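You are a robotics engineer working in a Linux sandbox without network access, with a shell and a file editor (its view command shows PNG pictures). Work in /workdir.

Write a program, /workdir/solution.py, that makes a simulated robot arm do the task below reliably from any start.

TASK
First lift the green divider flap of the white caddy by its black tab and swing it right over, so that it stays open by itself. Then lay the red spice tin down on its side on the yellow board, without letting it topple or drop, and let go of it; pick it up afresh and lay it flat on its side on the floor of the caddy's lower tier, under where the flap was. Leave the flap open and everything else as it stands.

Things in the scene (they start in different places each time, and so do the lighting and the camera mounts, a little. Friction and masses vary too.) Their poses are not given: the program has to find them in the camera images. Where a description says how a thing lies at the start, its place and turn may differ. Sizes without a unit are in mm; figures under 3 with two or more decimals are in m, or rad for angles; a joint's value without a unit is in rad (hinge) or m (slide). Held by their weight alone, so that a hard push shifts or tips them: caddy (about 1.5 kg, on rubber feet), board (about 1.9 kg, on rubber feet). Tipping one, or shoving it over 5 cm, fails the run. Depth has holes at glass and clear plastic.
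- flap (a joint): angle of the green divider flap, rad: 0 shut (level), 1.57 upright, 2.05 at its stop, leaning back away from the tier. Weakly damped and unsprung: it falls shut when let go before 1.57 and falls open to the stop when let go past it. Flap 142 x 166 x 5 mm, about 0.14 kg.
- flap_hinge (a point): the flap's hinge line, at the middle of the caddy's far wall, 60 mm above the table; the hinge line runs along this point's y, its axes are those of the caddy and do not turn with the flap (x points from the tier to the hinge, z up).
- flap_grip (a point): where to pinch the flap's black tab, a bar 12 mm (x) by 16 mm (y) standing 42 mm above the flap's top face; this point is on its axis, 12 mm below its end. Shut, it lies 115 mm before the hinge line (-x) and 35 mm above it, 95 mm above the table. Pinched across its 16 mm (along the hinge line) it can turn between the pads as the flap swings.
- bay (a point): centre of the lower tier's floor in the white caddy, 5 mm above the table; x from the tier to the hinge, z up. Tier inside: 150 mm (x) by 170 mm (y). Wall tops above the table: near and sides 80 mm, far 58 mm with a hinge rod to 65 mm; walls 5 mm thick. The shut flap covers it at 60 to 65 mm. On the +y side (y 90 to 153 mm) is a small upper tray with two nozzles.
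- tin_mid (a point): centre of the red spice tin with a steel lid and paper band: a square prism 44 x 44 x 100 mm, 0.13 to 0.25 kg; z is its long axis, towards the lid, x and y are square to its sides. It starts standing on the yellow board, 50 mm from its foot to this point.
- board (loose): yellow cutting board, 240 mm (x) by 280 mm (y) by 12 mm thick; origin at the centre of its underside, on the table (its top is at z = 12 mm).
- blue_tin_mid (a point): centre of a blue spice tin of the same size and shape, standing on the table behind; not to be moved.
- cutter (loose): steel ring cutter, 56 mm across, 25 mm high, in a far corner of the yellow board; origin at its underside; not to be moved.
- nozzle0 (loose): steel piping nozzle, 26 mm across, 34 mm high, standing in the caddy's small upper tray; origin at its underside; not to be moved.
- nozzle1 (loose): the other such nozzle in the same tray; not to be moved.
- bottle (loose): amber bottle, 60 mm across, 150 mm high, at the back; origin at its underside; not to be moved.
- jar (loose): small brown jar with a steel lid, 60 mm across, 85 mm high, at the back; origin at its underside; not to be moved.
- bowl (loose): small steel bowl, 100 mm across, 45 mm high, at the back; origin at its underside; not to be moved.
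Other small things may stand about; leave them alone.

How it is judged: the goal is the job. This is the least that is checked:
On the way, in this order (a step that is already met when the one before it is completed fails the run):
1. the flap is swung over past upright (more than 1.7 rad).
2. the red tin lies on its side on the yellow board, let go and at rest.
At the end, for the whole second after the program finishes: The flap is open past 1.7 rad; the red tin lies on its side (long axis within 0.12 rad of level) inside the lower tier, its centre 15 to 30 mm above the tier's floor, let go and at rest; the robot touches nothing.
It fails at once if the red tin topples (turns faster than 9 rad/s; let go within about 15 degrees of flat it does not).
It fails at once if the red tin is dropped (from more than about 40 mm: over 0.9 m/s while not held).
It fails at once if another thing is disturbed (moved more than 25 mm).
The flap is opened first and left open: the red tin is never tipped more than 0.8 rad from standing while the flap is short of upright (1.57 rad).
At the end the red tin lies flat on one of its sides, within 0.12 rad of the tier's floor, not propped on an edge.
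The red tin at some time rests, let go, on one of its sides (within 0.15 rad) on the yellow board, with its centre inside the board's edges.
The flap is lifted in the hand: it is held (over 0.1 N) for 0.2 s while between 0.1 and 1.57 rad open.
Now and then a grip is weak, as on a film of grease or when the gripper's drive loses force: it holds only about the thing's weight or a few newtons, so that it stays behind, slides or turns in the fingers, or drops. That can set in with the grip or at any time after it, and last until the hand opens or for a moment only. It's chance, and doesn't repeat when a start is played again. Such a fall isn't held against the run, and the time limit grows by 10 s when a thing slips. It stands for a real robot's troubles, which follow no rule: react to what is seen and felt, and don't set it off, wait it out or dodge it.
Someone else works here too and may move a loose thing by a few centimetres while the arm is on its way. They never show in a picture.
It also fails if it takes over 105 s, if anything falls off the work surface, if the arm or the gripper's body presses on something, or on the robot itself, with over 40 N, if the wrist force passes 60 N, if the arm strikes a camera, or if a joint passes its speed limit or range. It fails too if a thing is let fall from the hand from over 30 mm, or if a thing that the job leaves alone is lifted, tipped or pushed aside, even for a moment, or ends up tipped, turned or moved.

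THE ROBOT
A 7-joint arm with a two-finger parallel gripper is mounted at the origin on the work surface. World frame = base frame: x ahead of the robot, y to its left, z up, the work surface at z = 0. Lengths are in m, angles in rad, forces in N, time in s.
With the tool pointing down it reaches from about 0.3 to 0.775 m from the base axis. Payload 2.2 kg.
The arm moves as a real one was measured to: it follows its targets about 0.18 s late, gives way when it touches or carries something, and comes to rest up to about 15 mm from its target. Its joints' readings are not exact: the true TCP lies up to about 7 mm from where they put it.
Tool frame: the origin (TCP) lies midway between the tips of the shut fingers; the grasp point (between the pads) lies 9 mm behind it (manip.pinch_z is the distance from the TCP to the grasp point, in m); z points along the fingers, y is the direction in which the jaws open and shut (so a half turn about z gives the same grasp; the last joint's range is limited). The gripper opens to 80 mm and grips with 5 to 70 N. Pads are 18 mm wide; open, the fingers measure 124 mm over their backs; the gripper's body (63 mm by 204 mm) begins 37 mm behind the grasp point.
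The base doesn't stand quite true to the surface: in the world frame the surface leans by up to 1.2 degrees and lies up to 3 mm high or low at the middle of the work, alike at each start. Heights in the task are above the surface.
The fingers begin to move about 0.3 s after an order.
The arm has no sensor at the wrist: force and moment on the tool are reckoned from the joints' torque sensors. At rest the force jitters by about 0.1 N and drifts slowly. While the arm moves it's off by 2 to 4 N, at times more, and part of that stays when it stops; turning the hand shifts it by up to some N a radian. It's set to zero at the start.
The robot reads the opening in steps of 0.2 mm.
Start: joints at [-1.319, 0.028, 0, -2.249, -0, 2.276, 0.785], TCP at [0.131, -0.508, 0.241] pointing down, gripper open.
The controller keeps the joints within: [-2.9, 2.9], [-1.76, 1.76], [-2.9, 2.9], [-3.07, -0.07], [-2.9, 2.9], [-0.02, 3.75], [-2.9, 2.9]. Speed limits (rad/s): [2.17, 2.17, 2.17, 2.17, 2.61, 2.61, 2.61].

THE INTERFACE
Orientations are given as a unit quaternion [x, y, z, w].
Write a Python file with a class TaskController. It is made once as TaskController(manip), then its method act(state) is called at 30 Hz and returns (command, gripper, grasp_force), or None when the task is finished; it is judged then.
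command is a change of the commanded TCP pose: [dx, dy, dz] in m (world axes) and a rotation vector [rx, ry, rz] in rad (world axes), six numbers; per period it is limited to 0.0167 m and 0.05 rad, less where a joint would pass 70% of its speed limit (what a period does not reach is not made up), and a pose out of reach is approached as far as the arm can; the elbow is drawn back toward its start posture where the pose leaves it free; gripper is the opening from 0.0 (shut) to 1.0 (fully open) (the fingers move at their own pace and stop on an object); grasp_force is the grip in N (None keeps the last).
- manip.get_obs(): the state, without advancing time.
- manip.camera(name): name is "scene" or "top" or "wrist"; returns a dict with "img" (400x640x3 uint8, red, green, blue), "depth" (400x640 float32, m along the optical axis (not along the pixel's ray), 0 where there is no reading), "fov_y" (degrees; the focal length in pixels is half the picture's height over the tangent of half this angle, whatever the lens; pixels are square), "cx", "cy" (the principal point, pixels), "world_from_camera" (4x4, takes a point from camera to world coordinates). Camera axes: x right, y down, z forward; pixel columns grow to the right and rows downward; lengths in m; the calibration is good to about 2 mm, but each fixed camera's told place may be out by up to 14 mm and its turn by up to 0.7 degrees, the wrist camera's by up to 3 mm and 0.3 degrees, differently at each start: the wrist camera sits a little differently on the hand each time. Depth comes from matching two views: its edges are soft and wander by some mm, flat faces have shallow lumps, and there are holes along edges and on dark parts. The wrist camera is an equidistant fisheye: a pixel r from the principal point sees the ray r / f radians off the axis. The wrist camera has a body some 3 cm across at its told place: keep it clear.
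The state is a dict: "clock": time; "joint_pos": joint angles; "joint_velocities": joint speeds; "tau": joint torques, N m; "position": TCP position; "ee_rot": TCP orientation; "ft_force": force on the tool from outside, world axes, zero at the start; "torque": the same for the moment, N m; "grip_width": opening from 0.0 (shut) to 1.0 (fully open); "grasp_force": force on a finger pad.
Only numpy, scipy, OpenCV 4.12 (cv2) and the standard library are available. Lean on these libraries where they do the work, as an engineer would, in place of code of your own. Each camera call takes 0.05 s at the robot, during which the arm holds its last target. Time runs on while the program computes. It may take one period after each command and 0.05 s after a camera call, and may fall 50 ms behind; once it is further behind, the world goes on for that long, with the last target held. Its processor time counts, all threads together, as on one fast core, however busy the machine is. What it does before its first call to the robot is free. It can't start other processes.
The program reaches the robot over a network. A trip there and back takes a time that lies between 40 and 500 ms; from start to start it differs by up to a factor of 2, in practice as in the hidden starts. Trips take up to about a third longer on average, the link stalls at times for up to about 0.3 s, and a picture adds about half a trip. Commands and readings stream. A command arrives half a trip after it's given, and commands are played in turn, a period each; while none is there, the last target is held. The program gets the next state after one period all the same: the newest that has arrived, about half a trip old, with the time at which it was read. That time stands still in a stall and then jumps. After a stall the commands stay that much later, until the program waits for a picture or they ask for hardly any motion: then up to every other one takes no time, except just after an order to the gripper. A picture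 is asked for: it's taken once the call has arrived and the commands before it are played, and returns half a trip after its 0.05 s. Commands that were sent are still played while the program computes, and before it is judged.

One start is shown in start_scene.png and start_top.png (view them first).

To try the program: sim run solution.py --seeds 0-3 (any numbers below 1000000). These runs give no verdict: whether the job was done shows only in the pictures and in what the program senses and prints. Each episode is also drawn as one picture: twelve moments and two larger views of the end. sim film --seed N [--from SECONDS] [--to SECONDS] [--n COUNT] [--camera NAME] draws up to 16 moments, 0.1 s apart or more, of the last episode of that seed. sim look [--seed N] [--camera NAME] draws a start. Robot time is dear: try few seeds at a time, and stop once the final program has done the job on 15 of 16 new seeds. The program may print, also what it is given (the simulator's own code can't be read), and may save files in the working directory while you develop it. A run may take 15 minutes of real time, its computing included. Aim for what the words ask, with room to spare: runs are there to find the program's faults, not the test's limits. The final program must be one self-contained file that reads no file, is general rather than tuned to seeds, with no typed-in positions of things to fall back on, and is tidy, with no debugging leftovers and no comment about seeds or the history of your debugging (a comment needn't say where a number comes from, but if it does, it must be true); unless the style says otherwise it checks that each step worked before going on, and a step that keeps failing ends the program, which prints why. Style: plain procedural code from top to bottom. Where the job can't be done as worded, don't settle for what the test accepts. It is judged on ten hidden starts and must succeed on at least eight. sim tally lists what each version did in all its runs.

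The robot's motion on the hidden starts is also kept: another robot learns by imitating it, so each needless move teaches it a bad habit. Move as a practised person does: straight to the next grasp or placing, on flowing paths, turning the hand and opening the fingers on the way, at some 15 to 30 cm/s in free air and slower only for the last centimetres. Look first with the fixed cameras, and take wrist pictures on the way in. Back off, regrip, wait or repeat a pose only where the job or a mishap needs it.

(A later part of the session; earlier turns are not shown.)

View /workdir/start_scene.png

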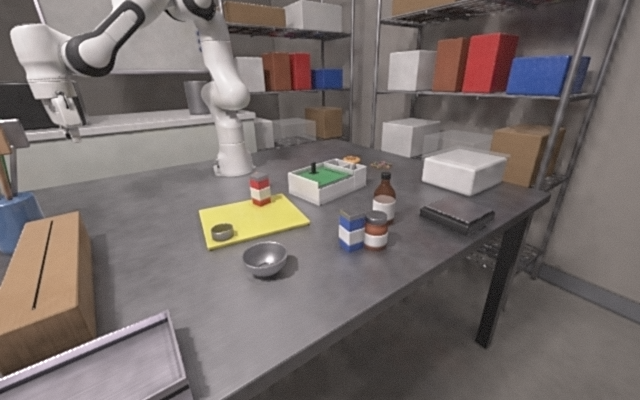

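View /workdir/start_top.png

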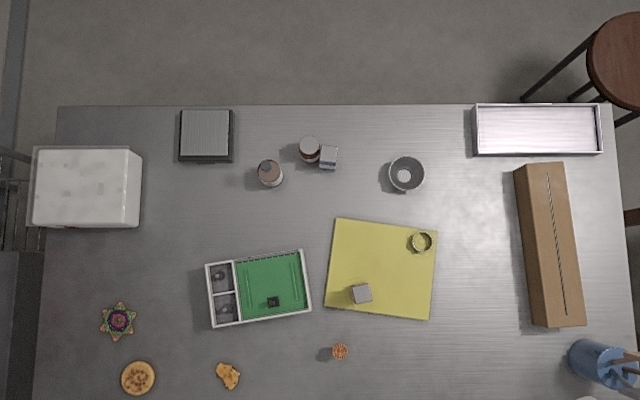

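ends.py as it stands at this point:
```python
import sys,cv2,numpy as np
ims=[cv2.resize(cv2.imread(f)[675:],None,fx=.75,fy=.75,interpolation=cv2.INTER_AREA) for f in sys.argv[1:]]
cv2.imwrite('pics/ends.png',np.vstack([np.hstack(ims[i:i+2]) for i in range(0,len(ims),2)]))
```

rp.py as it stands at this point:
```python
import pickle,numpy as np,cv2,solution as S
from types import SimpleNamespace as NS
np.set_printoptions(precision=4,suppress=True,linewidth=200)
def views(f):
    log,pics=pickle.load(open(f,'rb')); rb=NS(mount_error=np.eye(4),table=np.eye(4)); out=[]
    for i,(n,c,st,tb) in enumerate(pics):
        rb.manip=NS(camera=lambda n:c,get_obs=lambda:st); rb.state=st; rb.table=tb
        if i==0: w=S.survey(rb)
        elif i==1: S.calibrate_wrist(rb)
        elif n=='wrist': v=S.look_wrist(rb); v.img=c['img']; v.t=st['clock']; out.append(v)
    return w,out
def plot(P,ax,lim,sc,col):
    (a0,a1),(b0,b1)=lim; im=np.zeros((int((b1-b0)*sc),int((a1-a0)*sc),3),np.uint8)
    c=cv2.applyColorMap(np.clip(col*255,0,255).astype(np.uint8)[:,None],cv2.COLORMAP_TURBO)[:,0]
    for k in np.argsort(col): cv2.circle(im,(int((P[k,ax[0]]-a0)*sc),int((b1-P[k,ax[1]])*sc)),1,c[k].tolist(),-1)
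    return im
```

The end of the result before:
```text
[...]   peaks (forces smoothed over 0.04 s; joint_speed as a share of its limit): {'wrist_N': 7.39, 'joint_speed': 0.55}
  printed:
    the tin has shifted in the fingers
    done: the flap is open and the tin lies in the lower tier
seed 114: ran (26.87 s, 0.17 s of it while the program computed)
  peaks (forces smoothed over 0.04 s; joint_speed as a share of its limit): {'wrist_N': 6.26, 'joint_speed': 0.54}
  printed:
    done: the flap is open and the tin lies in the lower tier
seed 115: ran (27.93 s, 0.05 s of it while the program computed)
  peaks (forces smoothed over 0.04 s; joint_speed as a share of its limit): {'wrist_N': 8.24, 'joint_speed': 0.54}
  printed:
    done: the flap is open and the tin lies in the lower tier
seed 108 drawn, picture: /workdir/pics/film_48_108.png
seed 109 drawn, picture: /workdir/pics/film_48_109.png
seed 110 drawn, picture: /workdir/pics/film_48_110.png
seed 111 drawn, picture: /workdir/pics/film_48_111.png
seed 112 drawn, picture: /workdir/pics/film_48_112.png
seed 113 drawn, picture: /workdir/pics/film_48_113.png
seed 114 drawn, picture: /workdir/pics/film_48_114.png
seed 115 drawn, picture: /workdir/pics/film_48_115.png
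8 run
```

```bash
cd /workdir; python3 ends.py pics/film_48_1*.png; sim film --seed 113 --from 13 --to 21 --n 16 --camera wrist; sim run dbg.py --seeds 102 | grep -E 'plan_|find_tin|travel|pkl|done' | cut -c1-120
```

View /workdir/pics/ends.png

View /workdir/pics/part_4_113.png

```text
picture: /workdir/pics/part_4_113.png
    3.63 travel True dt 3.17 err [-20.  -42.9  12.5] [-1.6 -1.4 -2.9] off [ 0.  0. -0.] F [ 2.3  0.2 -0.5] w 46.1 0.0 q 
    3.89   plan_swing 7ms p[608.4 190.6 145.4] z[-0.476  0.055 -0.878] y[-0.12 -0.99  0.  ] | p[639.3 187.  202.5] z[-0.
    9.73   plan_grasp 36ms p[606.  -91.8  84.6] z[ 0.021  0.793 -0.609] y[-1.    0.03  0.  ]
    11.54 travel True dt 1.81 err [ 0.8 27.1  1.4] [-3.8 -1.9  7.5] off [-0.1  0.  -0.1] F [ 0.6  1.2 -1.8] w 80.0 0.0 q
    11.73   find_tin 12ms p[ 588.2 -104.6   62.4] z[0. 0. 1.] y[-1.    0.07  0.  ]
    11.73   plan_grasp 71ms p[ 588.3 -103.4   84.2] z[ 0.051  0.705 -0.707] y[ 1.   -0.07  0.  ]
    15.00 travel True dt 3.27 err [ 8.2  0.6 -0.9] [-0.1  8.3 -7.1] off [ 0. -0. -0.] F [ 1.6  0.3 -1.3] w 80.0 0.0 q [-
    15.28   find_tin 16ms p[ 589.2 -107.1   62.5] z[0. 0. 1.] y[-1.    0.08  0.  ]
    15.28   plan_grasp 63ms p[ 589.3 -105.8   84.2] z[ 0.055  0.705 -0.707] y[ 1.   -0.08  0.  ]
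    17.24   plan_laying 32ms p[ 502.5 -102.5   34. ] z[ 0.993 -0.115  0.   ] y[-0.12 -0.99  0.  ]
    19.64 travel True dt 2.40 err [-2.1  1.2  1.9] [ 5.  -5.9  4.7] off [ 0.3 -0.4  0.8] F [ 1.2 -0.4  0.7] w 43.4 54.9 
    21.49   plan_grasp 11ms p[ 502.5 -102.5   44. ] z[ 0. -0. -1.] y[-0.12 -0.99  0.  ]
    22.93 travel True dt 1.43 err [28.8 -5.2 -9.3] [ 0.9  8.8 -0.6] off [ 0.2 -0.1 -0.1] F [ 2.4 -1.1 -0.2] w 80.0 0.0 q
    23.18   find_tin 19ms p[ 505.  -100.4   34.4] z[ 0.994 -0.107  0.   ] y[0.11 0.99 0.  ]
    23.18   plan_grasp 15ms p[ 505.  -100.4   44.4] z[-0. -0. -1.] y[-0.11 -0.99  0.  ]
    26.78 travel True dt 1.71 err [  4.3 -22.5  14.9] [ 0.7 -0.4  1. ] off [-0.2 -0.6 -0.4] F [ 0.1  0.9 -0. ] w 43.4 55
    29.98   find_tin 11ms p[460.2 191.3  27.6] z[-0.985  0.173  0.   ] y[-0.17 -0.98  0.  ]
    29.98 done: the flap is open and the tin lies in the lower tier
    29.98 /workdir/data/r21961_23117.pkl mount [ 0.0687  0.01   -0.0923]
```

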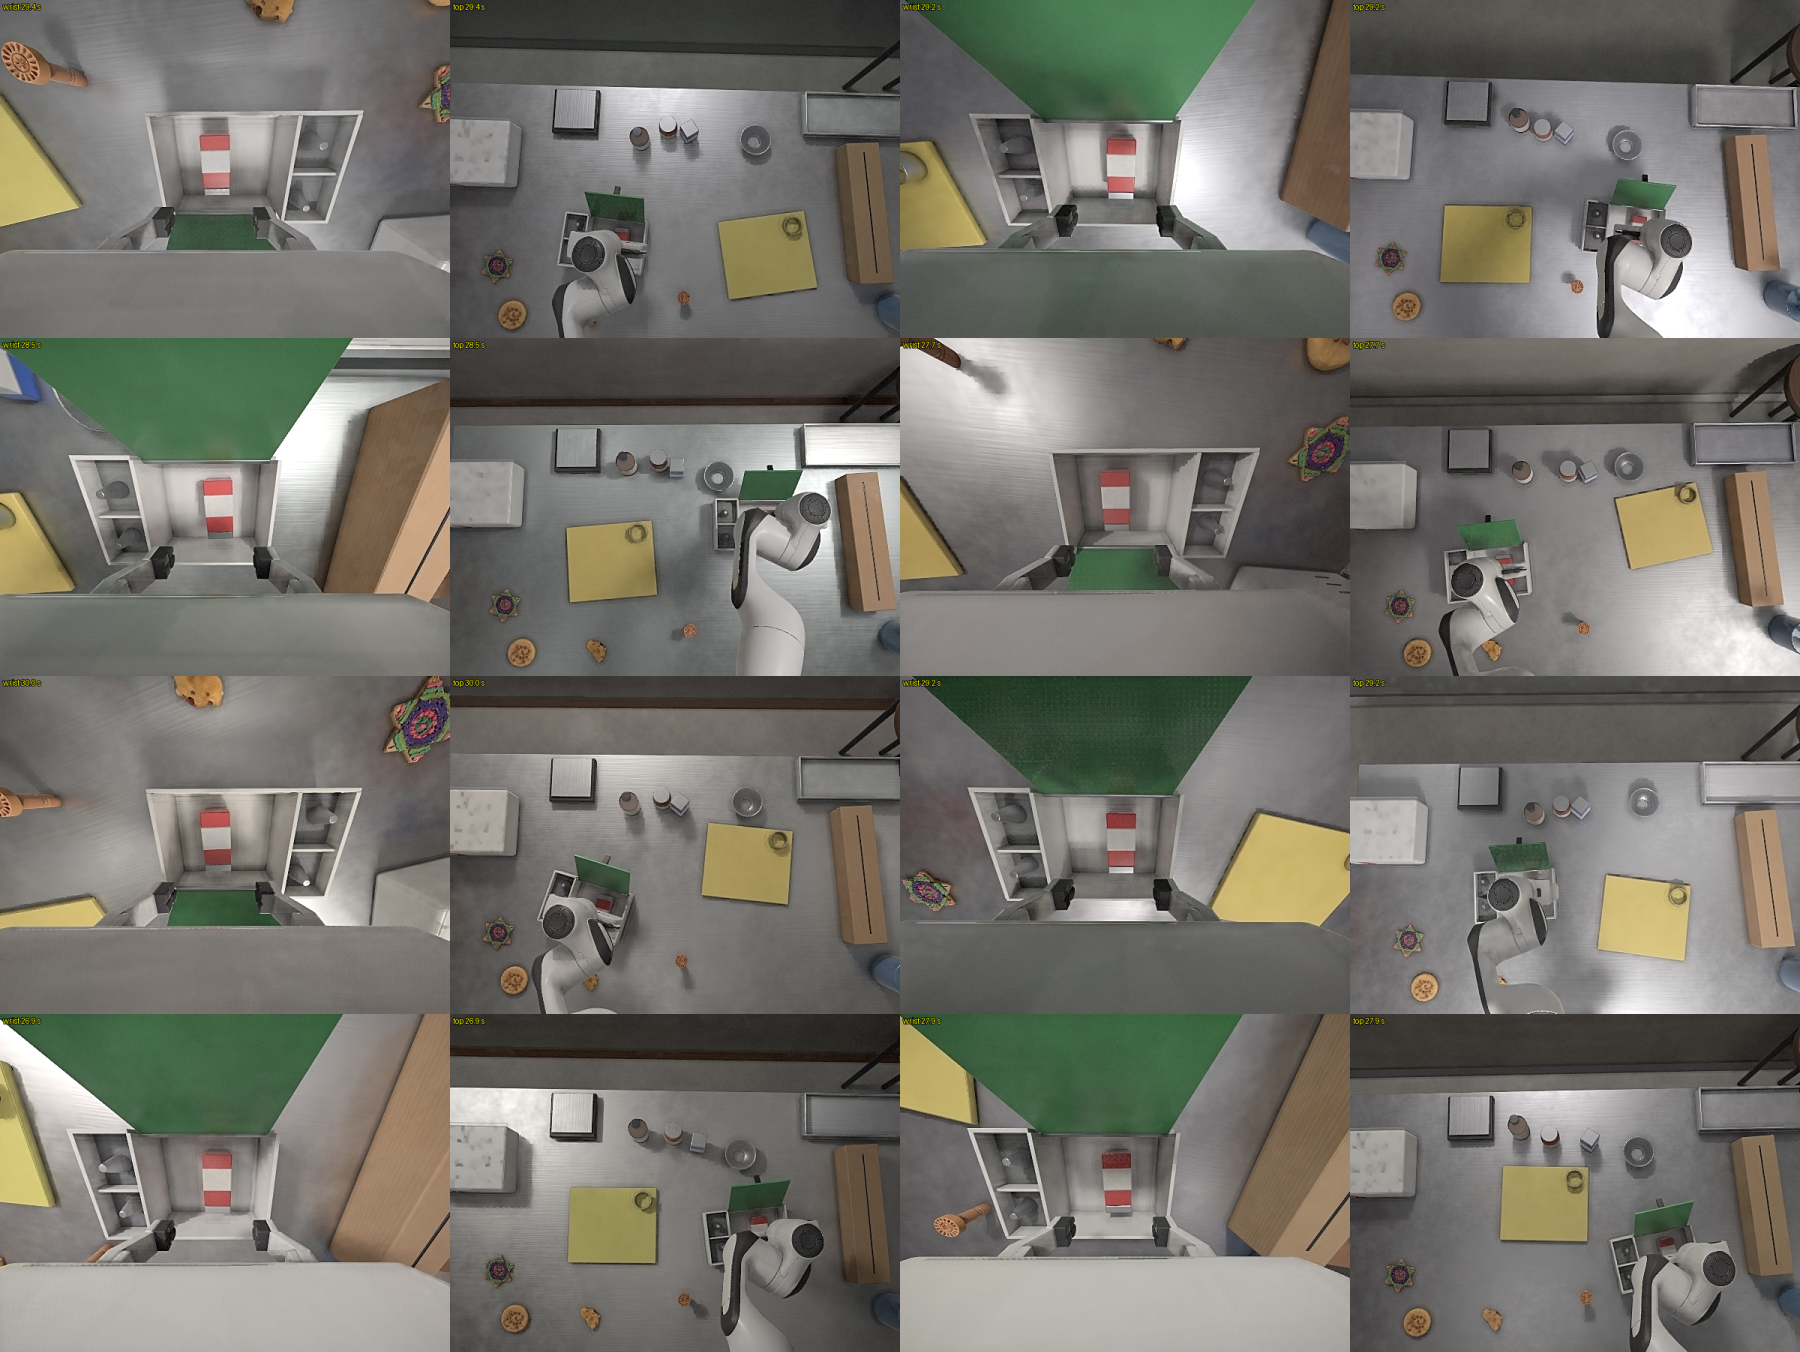

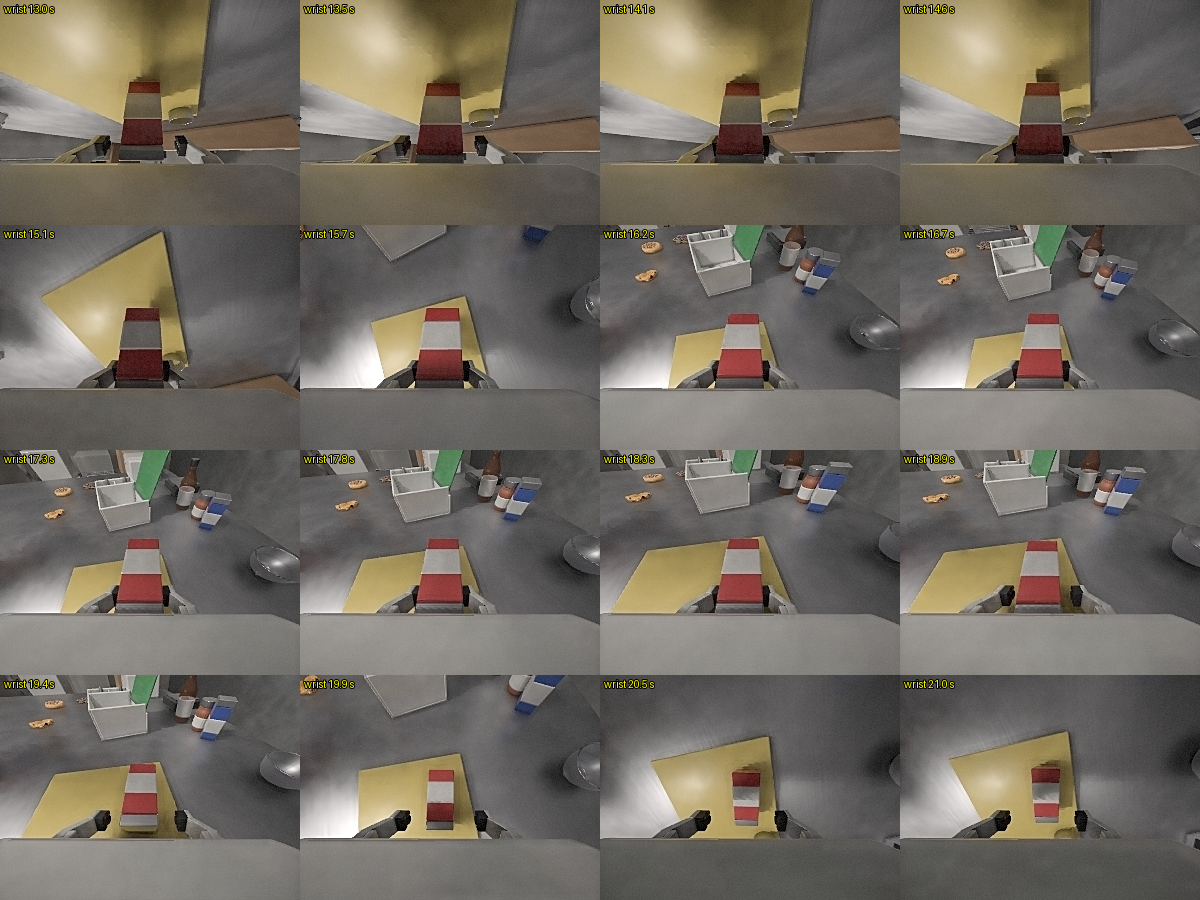

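```bash
cd /workdir; cat > t12.py <<'E'
from rp import *
np.set_printoptions(precision=1)
f='data/r21961_23117.pkl'; log,pics=pickle.load(open(f,'rb')); w,V=views(f)
w.caddy=S.find_caddy(V[0],w.caddy); w.flap_open=True; v=V[2]; w.tin=S.find_tin(v,w,.15); S.update_map(w,v,S.tin_distance(w.tin,v.points)<.015)
rb=NS(state=pics[4][2],table=pics[5][3],target=[l for l in log if l[0]['clock']<11.6][-1][1])
e=S.effort
def g(r,h,routes):
    c=e(r,h,routes); print(c)
    if len(routes[0])==2:
        for rt,x in zip(routes,c): print(S.gap(rt[0],S.wanted(r)).round(2).tolist(),round(x,1),[round(1e3*float(S.clearance(S.apply(rt[1],S.HAND_POINTS),S.widened(h,m)))) for m in (.005,.012,.025)])
    return c
S.effort=g; S.plan_grasp(rb,w)
E
python3 t12.py
```

```text
[inf 9.4 inf inf inf inf inf 4.  inf inf 6.5 inf 0.5 0.7 0.5 3.  3.  3.  inf inf inf inf inf inf]
[0.11, 3.09] inf [64, 64, 62]
[0.11, 3.09] 9.4 [65, 65, 62]
[0.12, 3.1] inf [55, 52, 49]
[0.11, 1.71] inf [64, 64, 62]
[0.11, 1.58] inf [65, 65, 62]
[0.12, 1.84] inf [65, 64, 62]
[0.09, 1.62] inf [61, 61, 61]
[0.09, 1.64] 4.0 [62, 61, 61]
[0.1, 1.62] inf [51, 51, 50]
[0.09, 2.14] inf [61, 61, 61]
[0.09, 2.06] 6.5 [62, 61, 61]
[0.1, 2.22] inf [61, 61, 61]
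[0.02, 0.15] 0.5 [64, 64, 52]
[0.02, 0.27] 0.7 [64, 64, 58]
[0.02, 0.05] 0.5 [51, 49, 46]
[0.02, 3.09] 3.0 [64, 64, 52]
[0.02, 3.09] 3.0 [64, 64, 58]
[0.02, 3.09] 3.0 [65, 64, 46]
[0.07, 1.53] inf [55, 55, 33]
[0.07, 1.54] inf [61, 61, 48]
[0.07, 1.52] inf [38, 37, 19]
[0.07, 2.21] inf [61, 61, 61]
[0.07, 2.14] inf [61, 61, 61]
[0.07, 2.29] inf [61, 61, 61]
[ inf  inf  inf  inf  inf  inf  inf  inf  inf  inf  inf  inf  inf  inf  inf  inf  inf  inf  inf  inf  7.2  6.7  7.7  8.3  inf  7.5  6.9 10.9  8.3  inf  7.   6.7  6.9  8.1  inf]
```

```bash
cd /workdir && cat solution.py; cat t12.py; cat off2.py; sim tally
```

```text
"""Open the caddy's flap, lay the red tin on the board, then move it into the caddy.

The job is one script (do_job, at the end) made of generators that yield a command per period.
Poses are 4x4 matrices in the table frame: the world frame, re-levelled on the table at each
wrist picture, so that z is the height above the table. Lengths are in m, angles in rad.
"""
from collections import deque
from itertools import product
from types import SimpleNamespace

import cv2
import numpy as np
from scipy.ndimage import convolve1d
from scipy.optimize import least_squares
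from scipy.spatial.transform import Rotation

cv2.setNumThreads(1)

# ---- The things (caddy frame: origin on the table under the middle of the bay) ----
TIN_HALF = np.array([0.022, 0.022, 0.050])
BOARD_TOP = 0.012
BAY_FLOOR = 0.005
WALL_TOP = 0.080
HINGE = np.array([0.072, 0.0, 0.060])
TAB = np.array([-0.115, 0.0, 0.035])        # from the hinge to the pinch point, flap shut
FLAP_STOP = 2.05
WALLS = np.array([                          # centre lines of the tall walls: x0, y0, x1, y1
    [-0.0775, -0.0875, -0.0775, 0.1555], [0.0775, 0.0875, 0.0775, 0.1555],
    [-0.0775, -0.0875, 0.0775, -0.0875], [-0.0775, 0.0875, 0.0775, 0.0875],
    [-0.0775, 0.1555, 0.0775, 0.1555]])
BAY_SPOT = np.array([-0.004, -0.012])       # off centre, away from the flap and the nozzles

# ---- The robot ----
RATE = 30
LINKS = [(0, 0.333, 0), (0, 0, -1), (0, 0.316, 1), (0.0825, 0, 1), (-0.0825, 0.384, -1),
         (0, 0, 1), (0.088, 0, 1)]          # modified DH: a, d, alpha in quarter turns
TOOL_LENGTH = 0.2192
HOME = np.array([-1.319, 0.028, 0, -2.249, 0, 2.276, 0.785])
ELBOW_PULL = 0.02 * np.array([0, 1, 1, 1, 1, 1, 0])     # the controller's pull to HOME per period
JOINT_SPEED = 0.55 * np.array([2.17, 2.17, 2.17, 2.17, 2.61, 2.61, 2.61])
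SLACK = np.array([2, 8, 3, 12, 15, 8, 20]) * 1e-3       # a joint's lag from its friction
USUAL_ERROR = np.array([0.01, 0.01, 0.01, 0.03, 0.03, 0.03])     # of the tool at rest
EASY_LOW = np.array([-2.6, -1.5, -2.6, -2.8, -2.5, 1.0, -2.6])      # the joint range planned in
EASY_HIGH = np.array([2.6, 1.5, 2.6, -0.75, 2.5, 3.45, 2.6])
FULL_OPENING = 0.080
PINCH_Z = 0.0088
PALM = 0.046                                # from the fingertips back to the gripper's body
FINGER_FRONT, PAD_LEDGE = 0.0073, -0.0175   # tool x and z of these faces in wrist pictures
HAND_POINTS = np.array(
    [(x, y, 0) for x in (-0.009, 0.009) for y in (-0.055, -0.04, 0.04, 0.055)]
    + [(x, y, z) for x, z in ((-0.028, -PALM), (0.028, -PALM), (-0.033, -0.1), (0.033, -0.1))
       for y in np.linspace(-0.102, 0.102, 7)]
    + [(x, y, z) for x, z in ((0.06, -0.075), (0.088, -0.08), (0.088, -0.11))
       for y in (-0.008, 0.03)])            # fingers, body, camera
ARM_BALLS = [(4, (0, 0, 0)), (4, (0, 0.06, 0)), (4, (0, 0.06, -0.1)), (4, (0, 0, -0.22)),
             (6, (0, 0, 0)), (6, (0, 0, 0.06))]         # link, centre
BALL_RADIUS = 0.06

# ---- How the job is done ----
FAST, NEAR, SLOW = 0.28, 0.16, 0.06         # m/s
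TURN_SPEED = 1.1                            # rad/s
TAB_OPENING, TAB_FORCE = 0.046, 10.0
BAY_OPENING, TIN_FORCE = 0.066, 55.0
SHALLOW = 0.012                             # pad overlap that keeps the body above the caddy's walls
BUMP = 16.0                                 # N: a change of force that means a collision
TRIES = 4
CELL, MAP_CORNER, MAP_SHAPE = 0.005, np.array([0.05, -0.75]), (200, 300)


class GiveUp(Exception):
    """A step keeps failing."""


# ======================================== Geometry ========================================

def pose(position=(0, 0, 0), yaw=0.0, pitch=0.0):
    cy, sy, cp, sp = np.cos(yaw), np.sin(yaw), np.cos(pitch), np.sin(pitch)
    return np.array([[cy * cp, -sy, cy * sp, position[0]], [sy * cp, cy, sy * sp, position[1]],
                     [-sp, 0, cp, position[2]], [0, 0, 0, 1.0]])


def rigid(rotation, position):
    out = np.eye(4)
    out[:3, :3], out[:3, 3] = rotation, position
    return out


def hand_pose(point, yaw, tilt):
    """Tool pose with the grasp point at `point`, the hand leaning by `tilt` toward heading `yaw`."""
    return pose(point, yaw, tilt) @ np.diag([1.0, -1, -1, 1]) @ pose((0, 0, PINCH_Z))


def raised(frame, height):
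    return pose((0, 0, height)) @ frame


def backed_off(hand, distance):
    return hand @ pose((0, 0, -distance))


def apply(frame, points):
    return points @ np.swapaxes(frame[..., :3, :3], -1, -2) + frame[..., None, :3, 3]


def into(frame, points):
    return (points - frame[:3, 3]) @ frame[:3, :3]


def difference(a, b):
    """Shift and rotation vector that take pose b to pose a."""
    return np.r_[a[:3, 3] - b[:3, 3], Rotation.from_matrix(a[:3, :3] @ b[:3, :3].T).as_rotvec()]


def moved(frame, change):
    return rigid(Rotation.from_rotvec(change[3:]).as_matrix() @ frame[:3, :3],
                 frame[:3, 3] + change[:3])


def gap(a, b):
    """Distance and angle between two poses."""
    return np.linalg.norm(difference(a, b).reshape(2, 3), axis=1)


def between(a, b, steps):
    """Evenly spaced poses after a, up to and including b."""
    share = np.linspace(0, 1, steps + 1)[1:, None]
    change = difference(b, a)
    out = np.tile(a, (steps, 1, 1))
    out[:, :3, 3] += share * change[:3]
    out[:, :3, :3] = Rotation.from_rotvec(share * change[3:]).as_matrix() @ a[:3, :3]
    return out


def heading(frame):
    """Heading of a frame's x axis, read from its y axis so that pitch does not matter."""
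    return np.arctan2(-frame[0, 1], frame[1, 1])


def hand_heading(hand):
    return np.arctan2(hand[..., 0, 1], -hand[..., 1, 1])


def hand_tilt(hand):
    return np.arccos(np.clip(-hand[..., 2, 2], -1, 1))


def wrapped(angle):
    return (angle + np.pi) % (2 * np.pi) - np.pi


def lattice(xs, ys, zs):
    return np.stack(np.meshgrid(xs, ys, zs), -1).reshape(-1, 3)


TIN_POINTS = lattice(*(np.linspace(-half, half, n) for half, n in zip(TIN_HALF, (3, 3, 5))))


# ======================================= Kinematics =======================================

def link_frames(joints):
    """World frames of the seven links and the tool, for joints of shape (n, 7)."""
    frames = np.zeros((len(joints), 8, 4, 4))
    cos, sin = np.cos(joints), np.sin(joints)
    spin = np.tile(np.eye(4), (len(joints), 7, 1, 1))
    spin[..., 0, 0], spin[..., 0, 1], spin[..., 1, 0], spin[..., 1, 1] = cos, -sin, sin, cos
    frame = np.eye(4)
    for i, (a, d, s) in enumerate(LINKS):
        c = 1 - abs(s)
        link = np.array([[1, 0, 0, a], [0, c, -s, -s * d], [0, s, c, c * d], [0, 0, 0, 1]])
        frames[:, i] = frame = frame @ link @ spin[:, i]
    frames[:, 7] = frame @ pose((0, 0, TOOL_LENGTH), -np.pi / 4)
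    return frames


def predict_joints(joints, paths, periods):
    """Joints with which the controller follows world paths (n, k, 4, 4), `periods` to a step."""
    joints = np.tile(joints, (len(paths), 1))
    out = np.zeros(paths.shape[:2] + (7,))
    for k in range(paths.shape[1]):
        frames = link_frames(joints)
        tool, axes, goal = frames[:, 7], frames[:, :7, :3, 2], paths[:, k]
        jac_t = np.concatenate([np.cross(axes, tool[:, None, :3, 3] - frames[:, :7, :3, 3]), axes], 2)
        turn = 0.5 * np.cross(tool[:, :3, :3], goal[:, :3, :3], axis=1).sum(2)
        error = np.concatenate([goal[:, :3, 3] - tool[:, :3, 3], turn], 1)[..., None]
        pull = (periods * ELBOW_PULL * (HOME - joints))[..., None]
        jac = jac_t.swapaxes(1, 2)
        step = pull + jac_t @ np.linalg.solve(jac @ jac_t + 1e-4 * np.eye(6), error - jac @ pull)
        out[:, k] = joints = joints + np.clip(step[..., 0], -0.6, 0.6)
    return out


# ====================================== Obstacle map ======================================

def cells(points):
    index = ((points[..., :2] - MAP_CORNER) / CELL).astype(int)
    return np.clip(index[..., 0], 0, MAP_SHAPE[0] - 1), np.clip(index[..., 1], 0, MAP_SHAPE[1] - 1)


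def widened(heights, margin):
    size = 2 * round(margin / CELL) + 1
    return cv2.dilate(heights, cv2.getStructuringElement(cv2.MORPH_ELLIPSE, (size, size)))


def clearance(points, heights):
    """Least height of each set of points above a height map."""
    return (points[..., 2] - heights[cells(points)]).min(-1)


def update_map(world, view, near_tin):
    """Overwrite the map where a view shows something other than the tin."""
    keep = view.points[:, 2] < np.where(near_tin, BOARD_TOP + 0.005, 0.25)
    seen = np.full(MAP_SHAPE, -1, np.float32)
    np.maximum.at(seen, cells(view.points[keep]), view.points[keep, 2].astype(np.float32))
    known = seen > -0.02
    world.heights[known] = seen[known]
    world.yellow[known] = 0
    world.yellow[cells(view.points[keep & view.yellow])] = 1


def obstacles(world, with_tin):
    """The height map with the caddy, its flap if open and, if asked for, the tin drawn in."""
    parts = [apply(world.caddy, np.linspace((*wall[:2], WALL_TOP), (*wall[2:], WALL_TOP), 50))
             for wall in WALLS]
    if world.flap_open:
        flap = lattice(np.linspace(-0.146, 0, 20), np.linspace(-0.083, 0.083, 35), [0.0])
        parts.append(apply(world.caddy @ pose(HINGE, 0, FLAP_STOP), flap))
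    if with_tin:
        parts.append(apply(world.tin, TIN_POINTS))
    points, heights = np.vstack(parts), world.heights.copy()
    np.maximum.at(heights, cells(points), points[:, 2].astype(np.float32))
    return heights


def room_on_board(world):
    """Map of the distance to the board's edge or to the nearest thing on it."""
    _, labels, stats, _ = cv2.connectedComponentsWithStats(
        cv2.morphologyEx(world.yellow, cv2.MORPH_OPEN, np.ones((3, 3))))
    board = (labels == 1 + stats[1:, cv2.CC_STAT_AREA].argmax()).astype(np.uint8)
    cv2.fillConvexPoly(board, cv2.convexHull(cv2.findNonZero(board)), 1)
    board[world.heights > BOARD_TOP + 0.010] = 0
    return cv2.distanceTransform(board, cv2.DIST_L2, 5) * CELL


# ========================================= Seeing =========================================

def take_picture(robot, name):
    """A camera's picture as world points with colour labels; smeared depth edges are left out."""
    shot = robot.manip.camera(name)
    robot.state = robot.manip.get_obs()
    fisheye = name == "wrist"
    stride = 2 if fisheye else 1
    rows, columns = shot["depth"].shape
    focal = rows / 2 / np.tan(np.radians(shot["fov_y"]) / 2)
    u, v = np.meshgrid((np.arange(0, columns, stride) - shot["cx"]) / focal,
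                       (np.arange(0, rows, stride) - shot["cy"]) / focal)
    if fisheye:
        radius = np.hypot(u, v) + 1e-9
        u, v = u * np.tan(radius) / radius, v * np.tan(radius) / radius
    depth, box = cv2.medianBlur(shot["depth"], 3), np.ones((3, 3))
    jump = cv2.dilate(depth, box) - cv2.erode(np.where(depth > 0, depth, np.float32(9)), box)
    valid = ((depth > 0) & (jump < 0.05 * depth))[::stride, ::stride]
    local = np.stack([u, v, np.ones_like(u)], -1)[valid] * depth[::stride, ::stride][valid, None]
    hue, sat, val = cv2.cvtColor(shot["img"], cv2.COLOR_RGB2HSV)[::stride, ::stride][valid].T
    camera = shot["world_from_camera"]
    if fisheye:
        camera = camera @ robot.mount_error
    return SimpleNamespace(
        points=apply(camera, local), camera=camera, dark=val < 55,
        green=(hue > 45) & (hue < 88) & (sat > 55) & (val > 20),
        yellow=(hue > 16) & (hue < 40) & (sat > 60),
        red=((hue < 15) | (hue > 172)) & (sat > 100) & (val > 30))


def keep_points(view, keep):
    for key in ("points", "dark", "green", "yellow", "red"):
        setattr(view, key, getattr(view, key)[keep])


def table_plane(view, centre, radius):
    """Slopes along x and y, and height at `centre`, of the table around that place."""
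    offset = view.points[::5, :2] - centre
    height = view.points[::5, 2] - BOARD_TOP * view.yellow[::5]
    use = (np.abs(height) < 0.04) & (np.linalg.norm(offset, axis=1) < radius)
    if use.sum() < 200:
        return np.zeros(3)
    terms, height = np.c_[offset[use], np.ones(use.sum())], height[use]
    plane = np.array([0, 0, np.median(height)])
    for band in (0.015, 0.008, 0.005, 0.003, 0.002, 0.002):
        on = np.abs(terms @ plane - height) < band
        plane = np.linalg.lstsq(terms[on], height[on], rcond=None)[0]
    return plane


def look_fixed(robot, name):
    view = take_picture(robot, name)
    middle = np.array([0.55, 0.0])
    keep_points(view, (np.abs(view.points - (*middle, 0)) < (0.48, 0.74, 0.4)).all(1))
    plane = table_plane(view, middle, 0.45)
    view.points[:, 2] -= (view.points[:, :2] - middle) @ plane[:2] + plane[2]
    return view


def calibrate_wrist(robot):
    """Find how the wrist camera sits on the hand from where it sees the open fingers."""
    view, hand = take_picture(robot, "wrist"), measured_in_world(robot)
    points = into(hand, view.points)
    x, y, z = points[(np.abs(points - (0, 0, -0.012)) < (0.015, 0.06, 0.012)).all(1)].T
    front = (x > 0) & (z > -0.015)
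    sides = [front & (y > 0), front & (y < 0)]
    ledge = (x < 0.002) & (z < -0.012) & (np.abs(y) > 0.042)
    error = np.zeros(3)
    if min(sides[0].sum(), sides[1].sum(), ledge.sum()) > 15:
        error[:] = (np.percentile(x[front], 70) - FINGER_FRONT,
                    (np.percentile(y[sides[0]], 5) + np.percentile(y[sides[1]], 95)) / 2,
                    np.median(z[ledge]) - PAD_LEDGE)
    robot.tool_from_camera = np.linalg.inv(hand) @ view.camera
    robot.mount_error = pose(-np.clip(error, -0.003, 0.003) @ robot.tool_from_camera[:3, :3])
    robot.tool_from_camera = robot.tool_from_camera @ robot.mount_error


def look_wrist(robot):
    """Take a wrist picture, drop the hand from it and re-level the table frame on it."""
    view = take_picture(robot, "wrist")
    hand = view.camera @ np.linalg.inv(robot.tool_from_camera)
    x, y, z = into(hand, view.points).T
    finger = (np.abs(y) > opening(robot) / 2 - 0.003) & (np.abs(y) < 0.08) & (z < 0.012)
    body = (np.abs(y) < 0.13) & (z < 0.004 - PALM)
    keep_points(view, ~((finger | body) & (np.abs(x) < 0.035)) & (z < 0.6))
    view.points = into(robot.table, view.points)
    centre = into(robot.table, hand[:3, 3])[:2]
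    slope_x, slope_y, height = table_plane(view, centre, 0.35)
    level = (moved(pose((*centre, height)), np.array([0, 0, 0, slope_y, -slope_x, 0]))
             @ pose((*-centre, 0)))
    robot.table = robot.table @ level
    view.points = into(level, view.points)
    view.hand, view.camera = np.linalg.inv(robot.table) @ np.array([hand, view.camera])
    return view


def blobs(points):
    """Index arrays of the groups of points that hang together seen from above, largest first."""
    grid = np.zeros(MAP_SHAPE, np.uint8)
    grid[cells(points)] = 1
    labels = cv2.connectedComponents(cv2.dilate(grid, np.ones((2, 2))))[1][cells(points)]
    return sorted((np.flatnonzero(labels == k) for k in np.unique(labels)), key=len, reverse=True)


def thinned(points, count):
    return points[::max(1, len(points) // count)]


def rectangle(points):
< truncated lines 353-834 >
...  if not np.isfinite(reach.min()):
        raise GiveUp("there is no room to grasp the tin")
    if not standing:
        return options[reach.argmin()]

    # Of the good grasps, take the one that leads most easily to laying down and on to the caddy.
    room = room_on_board(world)
    middle = MAP_CORNER + CELL * np.array(np.unravel_index(room.argmax(), MAP_SHAPE))
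    onward = hand_pose((*middle, 0.2), heading(world.caddy), 0)
    trials, routes = list(product(np.argsort(reach)[:7], (-1.2, -0.6, 0, 0.6, 1.2))), []
    for k, turn in trials:
        hand, lookout, frame = options[k]
        laid = lying(middle, heading(frame) + turn) @ np.linalg.inv(frame) @ hand
        routes.append((lookout, hand, hover_over_board(laid), onward))
    whole = effort(robot, heights, routes) + [cost[k] for k, _ in trials]
    return options[trials[whole.argmin()][0] if np.isfinite(whole.min()) else reach.argmin()]


def plan_laying(robot, world, held):
    """Where and at what heading to lay the tin on the board, with room to pick it up again."""
    room, heights = room_on_board(world), obstacles(world, with_tin=False)
    wide, here = widened(heights, 0.025), wanted(robot)
    places = MAP_CORNER + (np.argwhere(room[::3, ::3] > 0.035) * 3 + 0.5) * CELL
    shifts = np.c_[places, np.zeros(len(places))][:, None]
    detour = (np.linalg.norm(places - here[:2, 3], axis=1)
              + 0.5 * np.linalg.norm(places - world.caddy[:2, 3], axis=1))
    options = []
    for yaw in heading(world.caddy) + np.linspace(0, 2 * np.pi, 16, endpoint=False):
        tin = lying((0, 0), yaw)
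        hand = tin @ np.linalg.inv(held)
        if abs(wrapped(hand_heading(hand) - hand_heading(here))) > 2.5:
            continue
        again = hand_pose((0, 0, BOARD_TOP + 0.04), hand_heading(hand), 0)
        margin = room[cells(apply(tin, TIN_POINTS) + shifts)].min(1)
        headroom = clearance(np.vstack([apply(h, HAND_POINTS) for h in (hand, again)]) + shifts, wide)
        cost = (5 * detour + 50 * np.maximum(0, 0.045 - margin) + 3 * np.clip(1 - headroom / 0.02, 0, 2)
                + 0.8 * abs(wrapped(hand_heading(hand) - heading(world.caddy))))
        roomy = [k for k in np.argsort(cost) if margin[k] > 0.012]
        for k in roomy[:24:4]:
            shift = pose(shifts[k, 0])
            options.append((shift @ tin, [hover_over_board(shift @ hand), shift @ hand], cost[k]))
    if options:
        cost = effort(robot, heights, [o[1] for o in options]) + [o[2] for o in options]
    if not options or not np.isfinite(cost.min()):
        raise GiveUp("there is no room to lay the tin on the board")
    return options[cost.argmin()][0]


def hand_in_bay(world, held, yaw):
    """The upright hand pose that rests the tin on the bay's floor, and what is left to fall."""
    hand = hand_pose((0, 0, 0), yaw, 0)
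    points = apply(hand @ held, TIN_POINTS)
    rest = BAY_FLOOR - points[:, 2].min()
    lowest = WALL_TOP + 0.002 - PALM + PINCH_Z
    shift = (*(BAY_SPOT - points[:, :2].mean(0)), max(rest, lowest))
    return world.caddy @ pose(shift) @ hand, shift[2] - rest


# ======================================== The steps ========================================

def open_flap(robot, world):
    """Pinch the tab, swing the flap past upright, let go and see that it stays open."""
    leave = []
    for _ in range(TRIES):
        robot.opening = TAB_OPENING
        above = world.caddy @ hand_pose(HINGE + TAB + (0, 0, 0.075), 0, 0)
        yield from travel(robot, world, above, leave)
        view = look_wrist(robot)
        caddy = find_caddy(view, world.caddy)
        if caddy is not None:
            world.caddy = caddy
        world.flap_open = (flap_angle(view, world.caddy) or 0) > 1.7
        if world.flap_open:
            return
        tab, leave = find_tab(view, world.caddy), []
        if caddy is None or tab is None:
            print("the shut flap's tab is not in sight")
            continue
        arc, way_out = plan_swing(robot, world, tab)
        if not ((yield from close_in(robot, arc[0], 0.04, 0.006))
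                and (yield from grip(robot, 0.016, TAB_FORCE))):
            print("no hold on the flap's tab")
            yield from let_go(robot, TAB_OPENING)
            leave = [(raised(wanted(robot), 0.04), NEAR)]
            continue
        swung = yield from glide(robot, [(hand, 0.13) for hand in arc[1:]],
                                 lambda r: opening(r) < 0.008 or bumped(r), trim=False)
        yield from let_go(robot, TAB_OPENING)
        if not swung:
            print("the flap slipped or jammed")
            way_out = raised(wanted(robot), max(0.03, 0.23 - wanted(robot)[2, 3]))
        yield from glide(robot, [(way_out, NEAR)])
        angle = flap_angle(look_wrist(robot), world.caddy)
        world.flap_open = angle is None or angle > 1.7      # if unseen, keep clear of it all the same
        if world.flap_open and angle is not None:
            return
        print("the flap is not seen to be open")
    raise GiveUp("the flap could not be opened")


def search_for_tin(robot, world):
    """After a mishap: look from above where the tin was last, then with the fixed cameras."""
    robot.opening = FULL_OPENING
    for _ in range(2):
        here = wanted(robot)
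        above = hand_pose((*world.tin[:2, 3], 0.2), hand_heading(here), 0)
        yield from travel(robot, world, above, [(raised(here, max(0, 0.14 - here[2, 3])), NEAR)])
        for _ in range(RATE):
            if opening(robot) < 0.9 * FULL_OPENING:
                yield from tick(robot)
        if look_for_tin(robot, world, 0.3):
            return
        for name in ("top", "scene"):
            tin = find_tin(look_fixed(robot, name), world, 0.45, tolerance=0.003)
            if tin is not None:
                world.tin = tin
                break
    raise GiveUp("the tin is nowhere to be seen")


def pick_tin(robot, world, leave):
    """Grasp the tin, looking on the way in. Returns its pose in the tool frame, None if it is gone."""
    hand, lookout, tin = plan_grasp(robot, world)
    for _ in range(TRIES + 1):
        robot.opening = FULL_OPENING
        yield from travel(robot, world, lookout, leave)
        leave = []
        if not look_for_tin(robot, world, 0.15):
            print("the tin is not where it was expected")
            return None
        hand, lookout, tin = plan_grasp(robot, world)
        if (gap(lookout, wanted(robot)) > (0.05, 0.5)).any():
            continue
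        planned = np.linalg.inv(hand) @ tin
        depth_tolerance = 0.006 if is_slanted(planned) else 0.0025
        if ((yield from close_in(robot, hand, 0.65 * gap(hand, lookout)[0], depth_tolerance))
                and (yield from grip(robot, 2 * TIN_HALF[0], TIN_FORCE))):
            # The pads centre the tin and square it to themselves.
            change = difference(np.linalg.inv(measured(robot)) @ tin, planned)
            return moved(planned, change * (1, 0, 1, 0, 1, 0))
        print("no firm hold on the tin")
        yield from let_go(robot, BAY_OPENING)
        leave = [(backed_off(wanted(robot), 0.04), NEAR)]
    raise GiveUp("the tin could not be grasped")


def lay_on_board(robot, world, grasped, held):
    """Turn the tin onto its side, rest it on the board and let go. False if it is lost.

    If it has turned too far in the fingers since it was `grasped`, it is stood up for a new grasp.
    """
    def hand_for(tin):
        return tin @ np.linalg.inv(held)

    flat = plan_laying(robot, world, grasped)
    upright = pose((*flat[:2, 3], BOARD_TOP + TIN_HALF[2]), heading(flat))
    steepest = max(0.8, hand_tilt(flat @ np.linalg.inv(grasped)) + 0.15)
    leave = [(raised(wanted(robot), 0.02), NEAR)]
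    for _ in range(TRIES):
        spot = flat
        if hand_tilt(hand_for(flat)) > steepest:
            spot = min(upright, upright @ pose(pitch=np.pi), key=lambda tin: hand_tilt(hand_for(tin)))
        carried = yield from travel(robot, world, hover_over_board(hand_for(spot)), leave, held)
        world.tin, leave = measured(robot) @ held, []
        if not carried:
            print("the tin slipped out on the way to the board")
            return False
        seen = find_held_tin(look_wrist(robot), held)
        turned, held = gap(seen, held)[1], seen
        if turned < 0.12 and (yield from touch_down(robot, hand_for(spot))):
            yield from let_go(robot, FULL_OPENING)
            world.tin = spot
            return True
        print("the tin has shifted in the fingers")
    raise GiveUp("the tin could not be set down on the board")


def lay_in_bay(robot, world, grasped):
    """Carry the tin over the caddy, rest it on the bay's floor and let go. False if it is lost."""
    def hover(yaw):
        return raised(hand_in_bay(world, held, yaw)[0], WALL_TOP + 0.025)

    held, leave = grasped, [(raised(wanted(robot), 0.03), NEAR)]
    yaw = np.pi * np.argmin(effort(robot, world.heights, [[hover(0)], [hover(np.pi)]]) + (0, 0.7))
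    for _ in range(TRIES):
        carried = yield from travel(robot, world, hover(yaw), leave, held)
        world.tin, leave = measured(robot) @ held, []
        if not carried:
            print("the tin slipped out on the way to the bay")
            return False
        view = look_wrist(robot)
        held, caddy = find_held_tin(view, held), find_caddy(view, world.caddy)
        if caddy is not None:
            world.caddy = caddy
        goal, fall = hand_in_bay(world, held, yaw)
        if abs(held[2, 2]) > 0.15 or fall > 0.008:
            print("the tin sits badly in the fingers; it goes back to the board for a new grasp")
            return (yield from lay_on_board(robot, world, grasped, held))
        if (yield from touch_down(robot, goal)):
            yield from let_go(robot, BAY_OPENING)
            world.tin = goal @ held
            yield from glide(robot, [(raised(goal, 0.11), 0.2)])
            return look_for_tin(robot, world, 0.15)
        print("the tin did not reach the bay's floor")
    raise GiveUp("the tin could not be lowered into the bay")


def do_job(robot):
    """Open the flap, then pick and place the tin until it has rested on the board and is in the bay."""
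    world = survey(robot)
    calibrate_wrist(robot)
    yield from open_flap(robot, world)
    leave = []
    for _ in range(2 + TRIES):
        held = yield from pick_tin(robot, world, leave)
        if held is None:
            placed = False
        elif world.tin_has_rested and not is_slanted(held):
            placed = yield from lay_in_bay(robot, world, held)
        else:
            placed = yield from lay_on_board(robot, world, held, held)
        if not placed:
            yield from search_for_tin(robot, world)
        if world.tin_has_rested and lies_in_bay(world):
            print("done: the flap is open and the tin lies in the lower tier")
            return
        leave = [(backed_off(wanted(robot), 0.03), NEAR)] if placed else []
    raise GiveUp("the tin could not be brought into the caddy")


class TaskController:
    def __init__(self, manip):
        self.manip = manip
        self.robot = self.script = None

    def act(self, state):
        if self.robot is None:
            start = rigid(Rotation.from_quat(state["ee_rot"]).as_matrix(), state["position"])
            self.robot = SimpleNamespace(
                manip=self.manip, table=np.eye(4), mount_error=np.eye(4), tool_from_camera=None,
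                target=start, sent=start, offset=np.zeros(6), lead=np.zeros(6), slack=np.zeros(7),
                opening=FULL_OPENING, force=TAB_FORCE,
                recent=deque(maxlen=18), forces=deque([state["ft_force"]], maxlen=24), previous=state)
            self.script = do_job(self.robot)
        self.robot.state = state
        try:
            return next(self.script, None)
        except GiveUp as reason:
            print("stopped:", reason)
            return None
from rp import *
np.set_printoptions(precision=1)
f='data/r21961_23117.pkl'; log,pics=pickle.load(open(f,'rb')); w,V=views(f)
w.caddy=S.find_caddy(V[0],w.caddy); w.flap_open=True; v=V[2]; w.tin=S.find_tin(v,w,.15); S.update_map(w,v,S.tin_distance(w.tin,v.points)<.015)
rb=NS(state=pics[4][2],table=pics[5][3],target=[l for l in log if l[0]['clock']<11.6][-1][1])
e=S.effort
def g(r,h,routes):
    c=e(r,h,routes); print(c)
    if len(routes[0])==2:
        for rt,x in zip(routes,c): print(S.gap(rt[0],S.wanted(r)).round(2).tolist(),round(x,1),[round(1e3*float(S.clearance(S.apply(rt[1],S.HAND_POINTS),S.widened(h,m)))) for m in (.005,.012,.025)])
    return c
S.effort=g; S.plan_grasp(rb,w)
from off import *
import copy
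rng=np.random.default_rng(0); res=[]; bad=0
files=sorted(glob.glob('data/r*.pkl'))
for f in files:
    log,pics=pickle.load(open(f,'rb')); d={'top':pics[0][1],'wrist':pics[1][1],'st':log[0][0]}; w0=S.survey(mk(d))
    room=S.room_on_board(w0); P=S.MAP_CORNER+np.argwhere(room>.035)*S.CELL
    for k in range(15):
        w=copy.deepcopy(w0); rb=mk(d); w.tin=S.pose((*P[rng.integers(len(P))],.062),rng.uniform(0,1.57)); t=w.tin.copy()
        try:
            o=plan(rb,w,False); res.append(np.r_[t[:2,3],o[1][1],o[2][1],o[2][2],o[1][2][[3,5]],o[2][3][[3,4,5,6]]])
        except S.GiveUp as e: bad+=1; print(f,e,t[:2,3],S.heading(t),w.caddy[:2,3])
res=np.array(res); print(bad,len(res)); np.set_printoptions(precision=2); print(res[::4]); print(res.min(0),res.max(0),sep='\n')
versions 1-6: 22 runs
version 7, f_b.py: 1 runs, on seeds 6; peak wrist force 7 N, highest fall 0 mm, largest shift of a thing to be left alone 0 mm
version 8, f_c.py: 1 runs, on seeds 8; peak wrist force 6 N, highest fall 30 mm, largest shift of a thing to be left alone 1 mm
version 9, f_d.py: 1 runs, on seeds 7; peak wrist force 6 N, highest fall 66 mm, largest shift of a thing to be left alone 0 mm
version 10, f_e.py: 1 runs, on seeds 9; peak wrist force 6 N, highest fall 52 mm, largest shift of a thing to be left alone 1 mm
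version 11, f_d.py: 1 runs, on seeds 7; peak wrist force 6 N, highest fall 47 mm, largest shift of a thing to be left alone 5 mm
version 12, f_a.py: 1 runs, on seeds 10; peak wrist force 6 N, highest fall 0 mm, largest shift of a thing to be left alone 1 mm
version 13, f_b.py: 1 runs, on seeds 6; peak wrist force 36 N, highest fall 0 mm, largest shift of a thing to be left alone 0 mm
version 14, f_g.py: 1 runs, on seeds 12; peak wrist force 7 N, highest fall 0 mm, largest shift of a thing to be left alone 1 mm
version 15, f_h.py: 1 runs, on seeds 11; peak wrist force 8 N, highest fall 0 mm, largest shift of a thing to be left alone 1 mm
version 16, f_b.py: 1 runs, on seeds 6; peak wrist force 7 N, highest fall 0 mm, largest shift of a thing to be left alone 0 mm
version 17, solution.py as it stands: 16 runs, on seeds 100-115; peak wrist force 9 N, highest fall 0 mm, largest shift of a thing to be left alone 2 mm
version 18, dbg.py: 1 runs, on seeds 102; peak wrist force 7 N, highest fall 0 mm, largest shift of a thing to be left alone 1 mm
```

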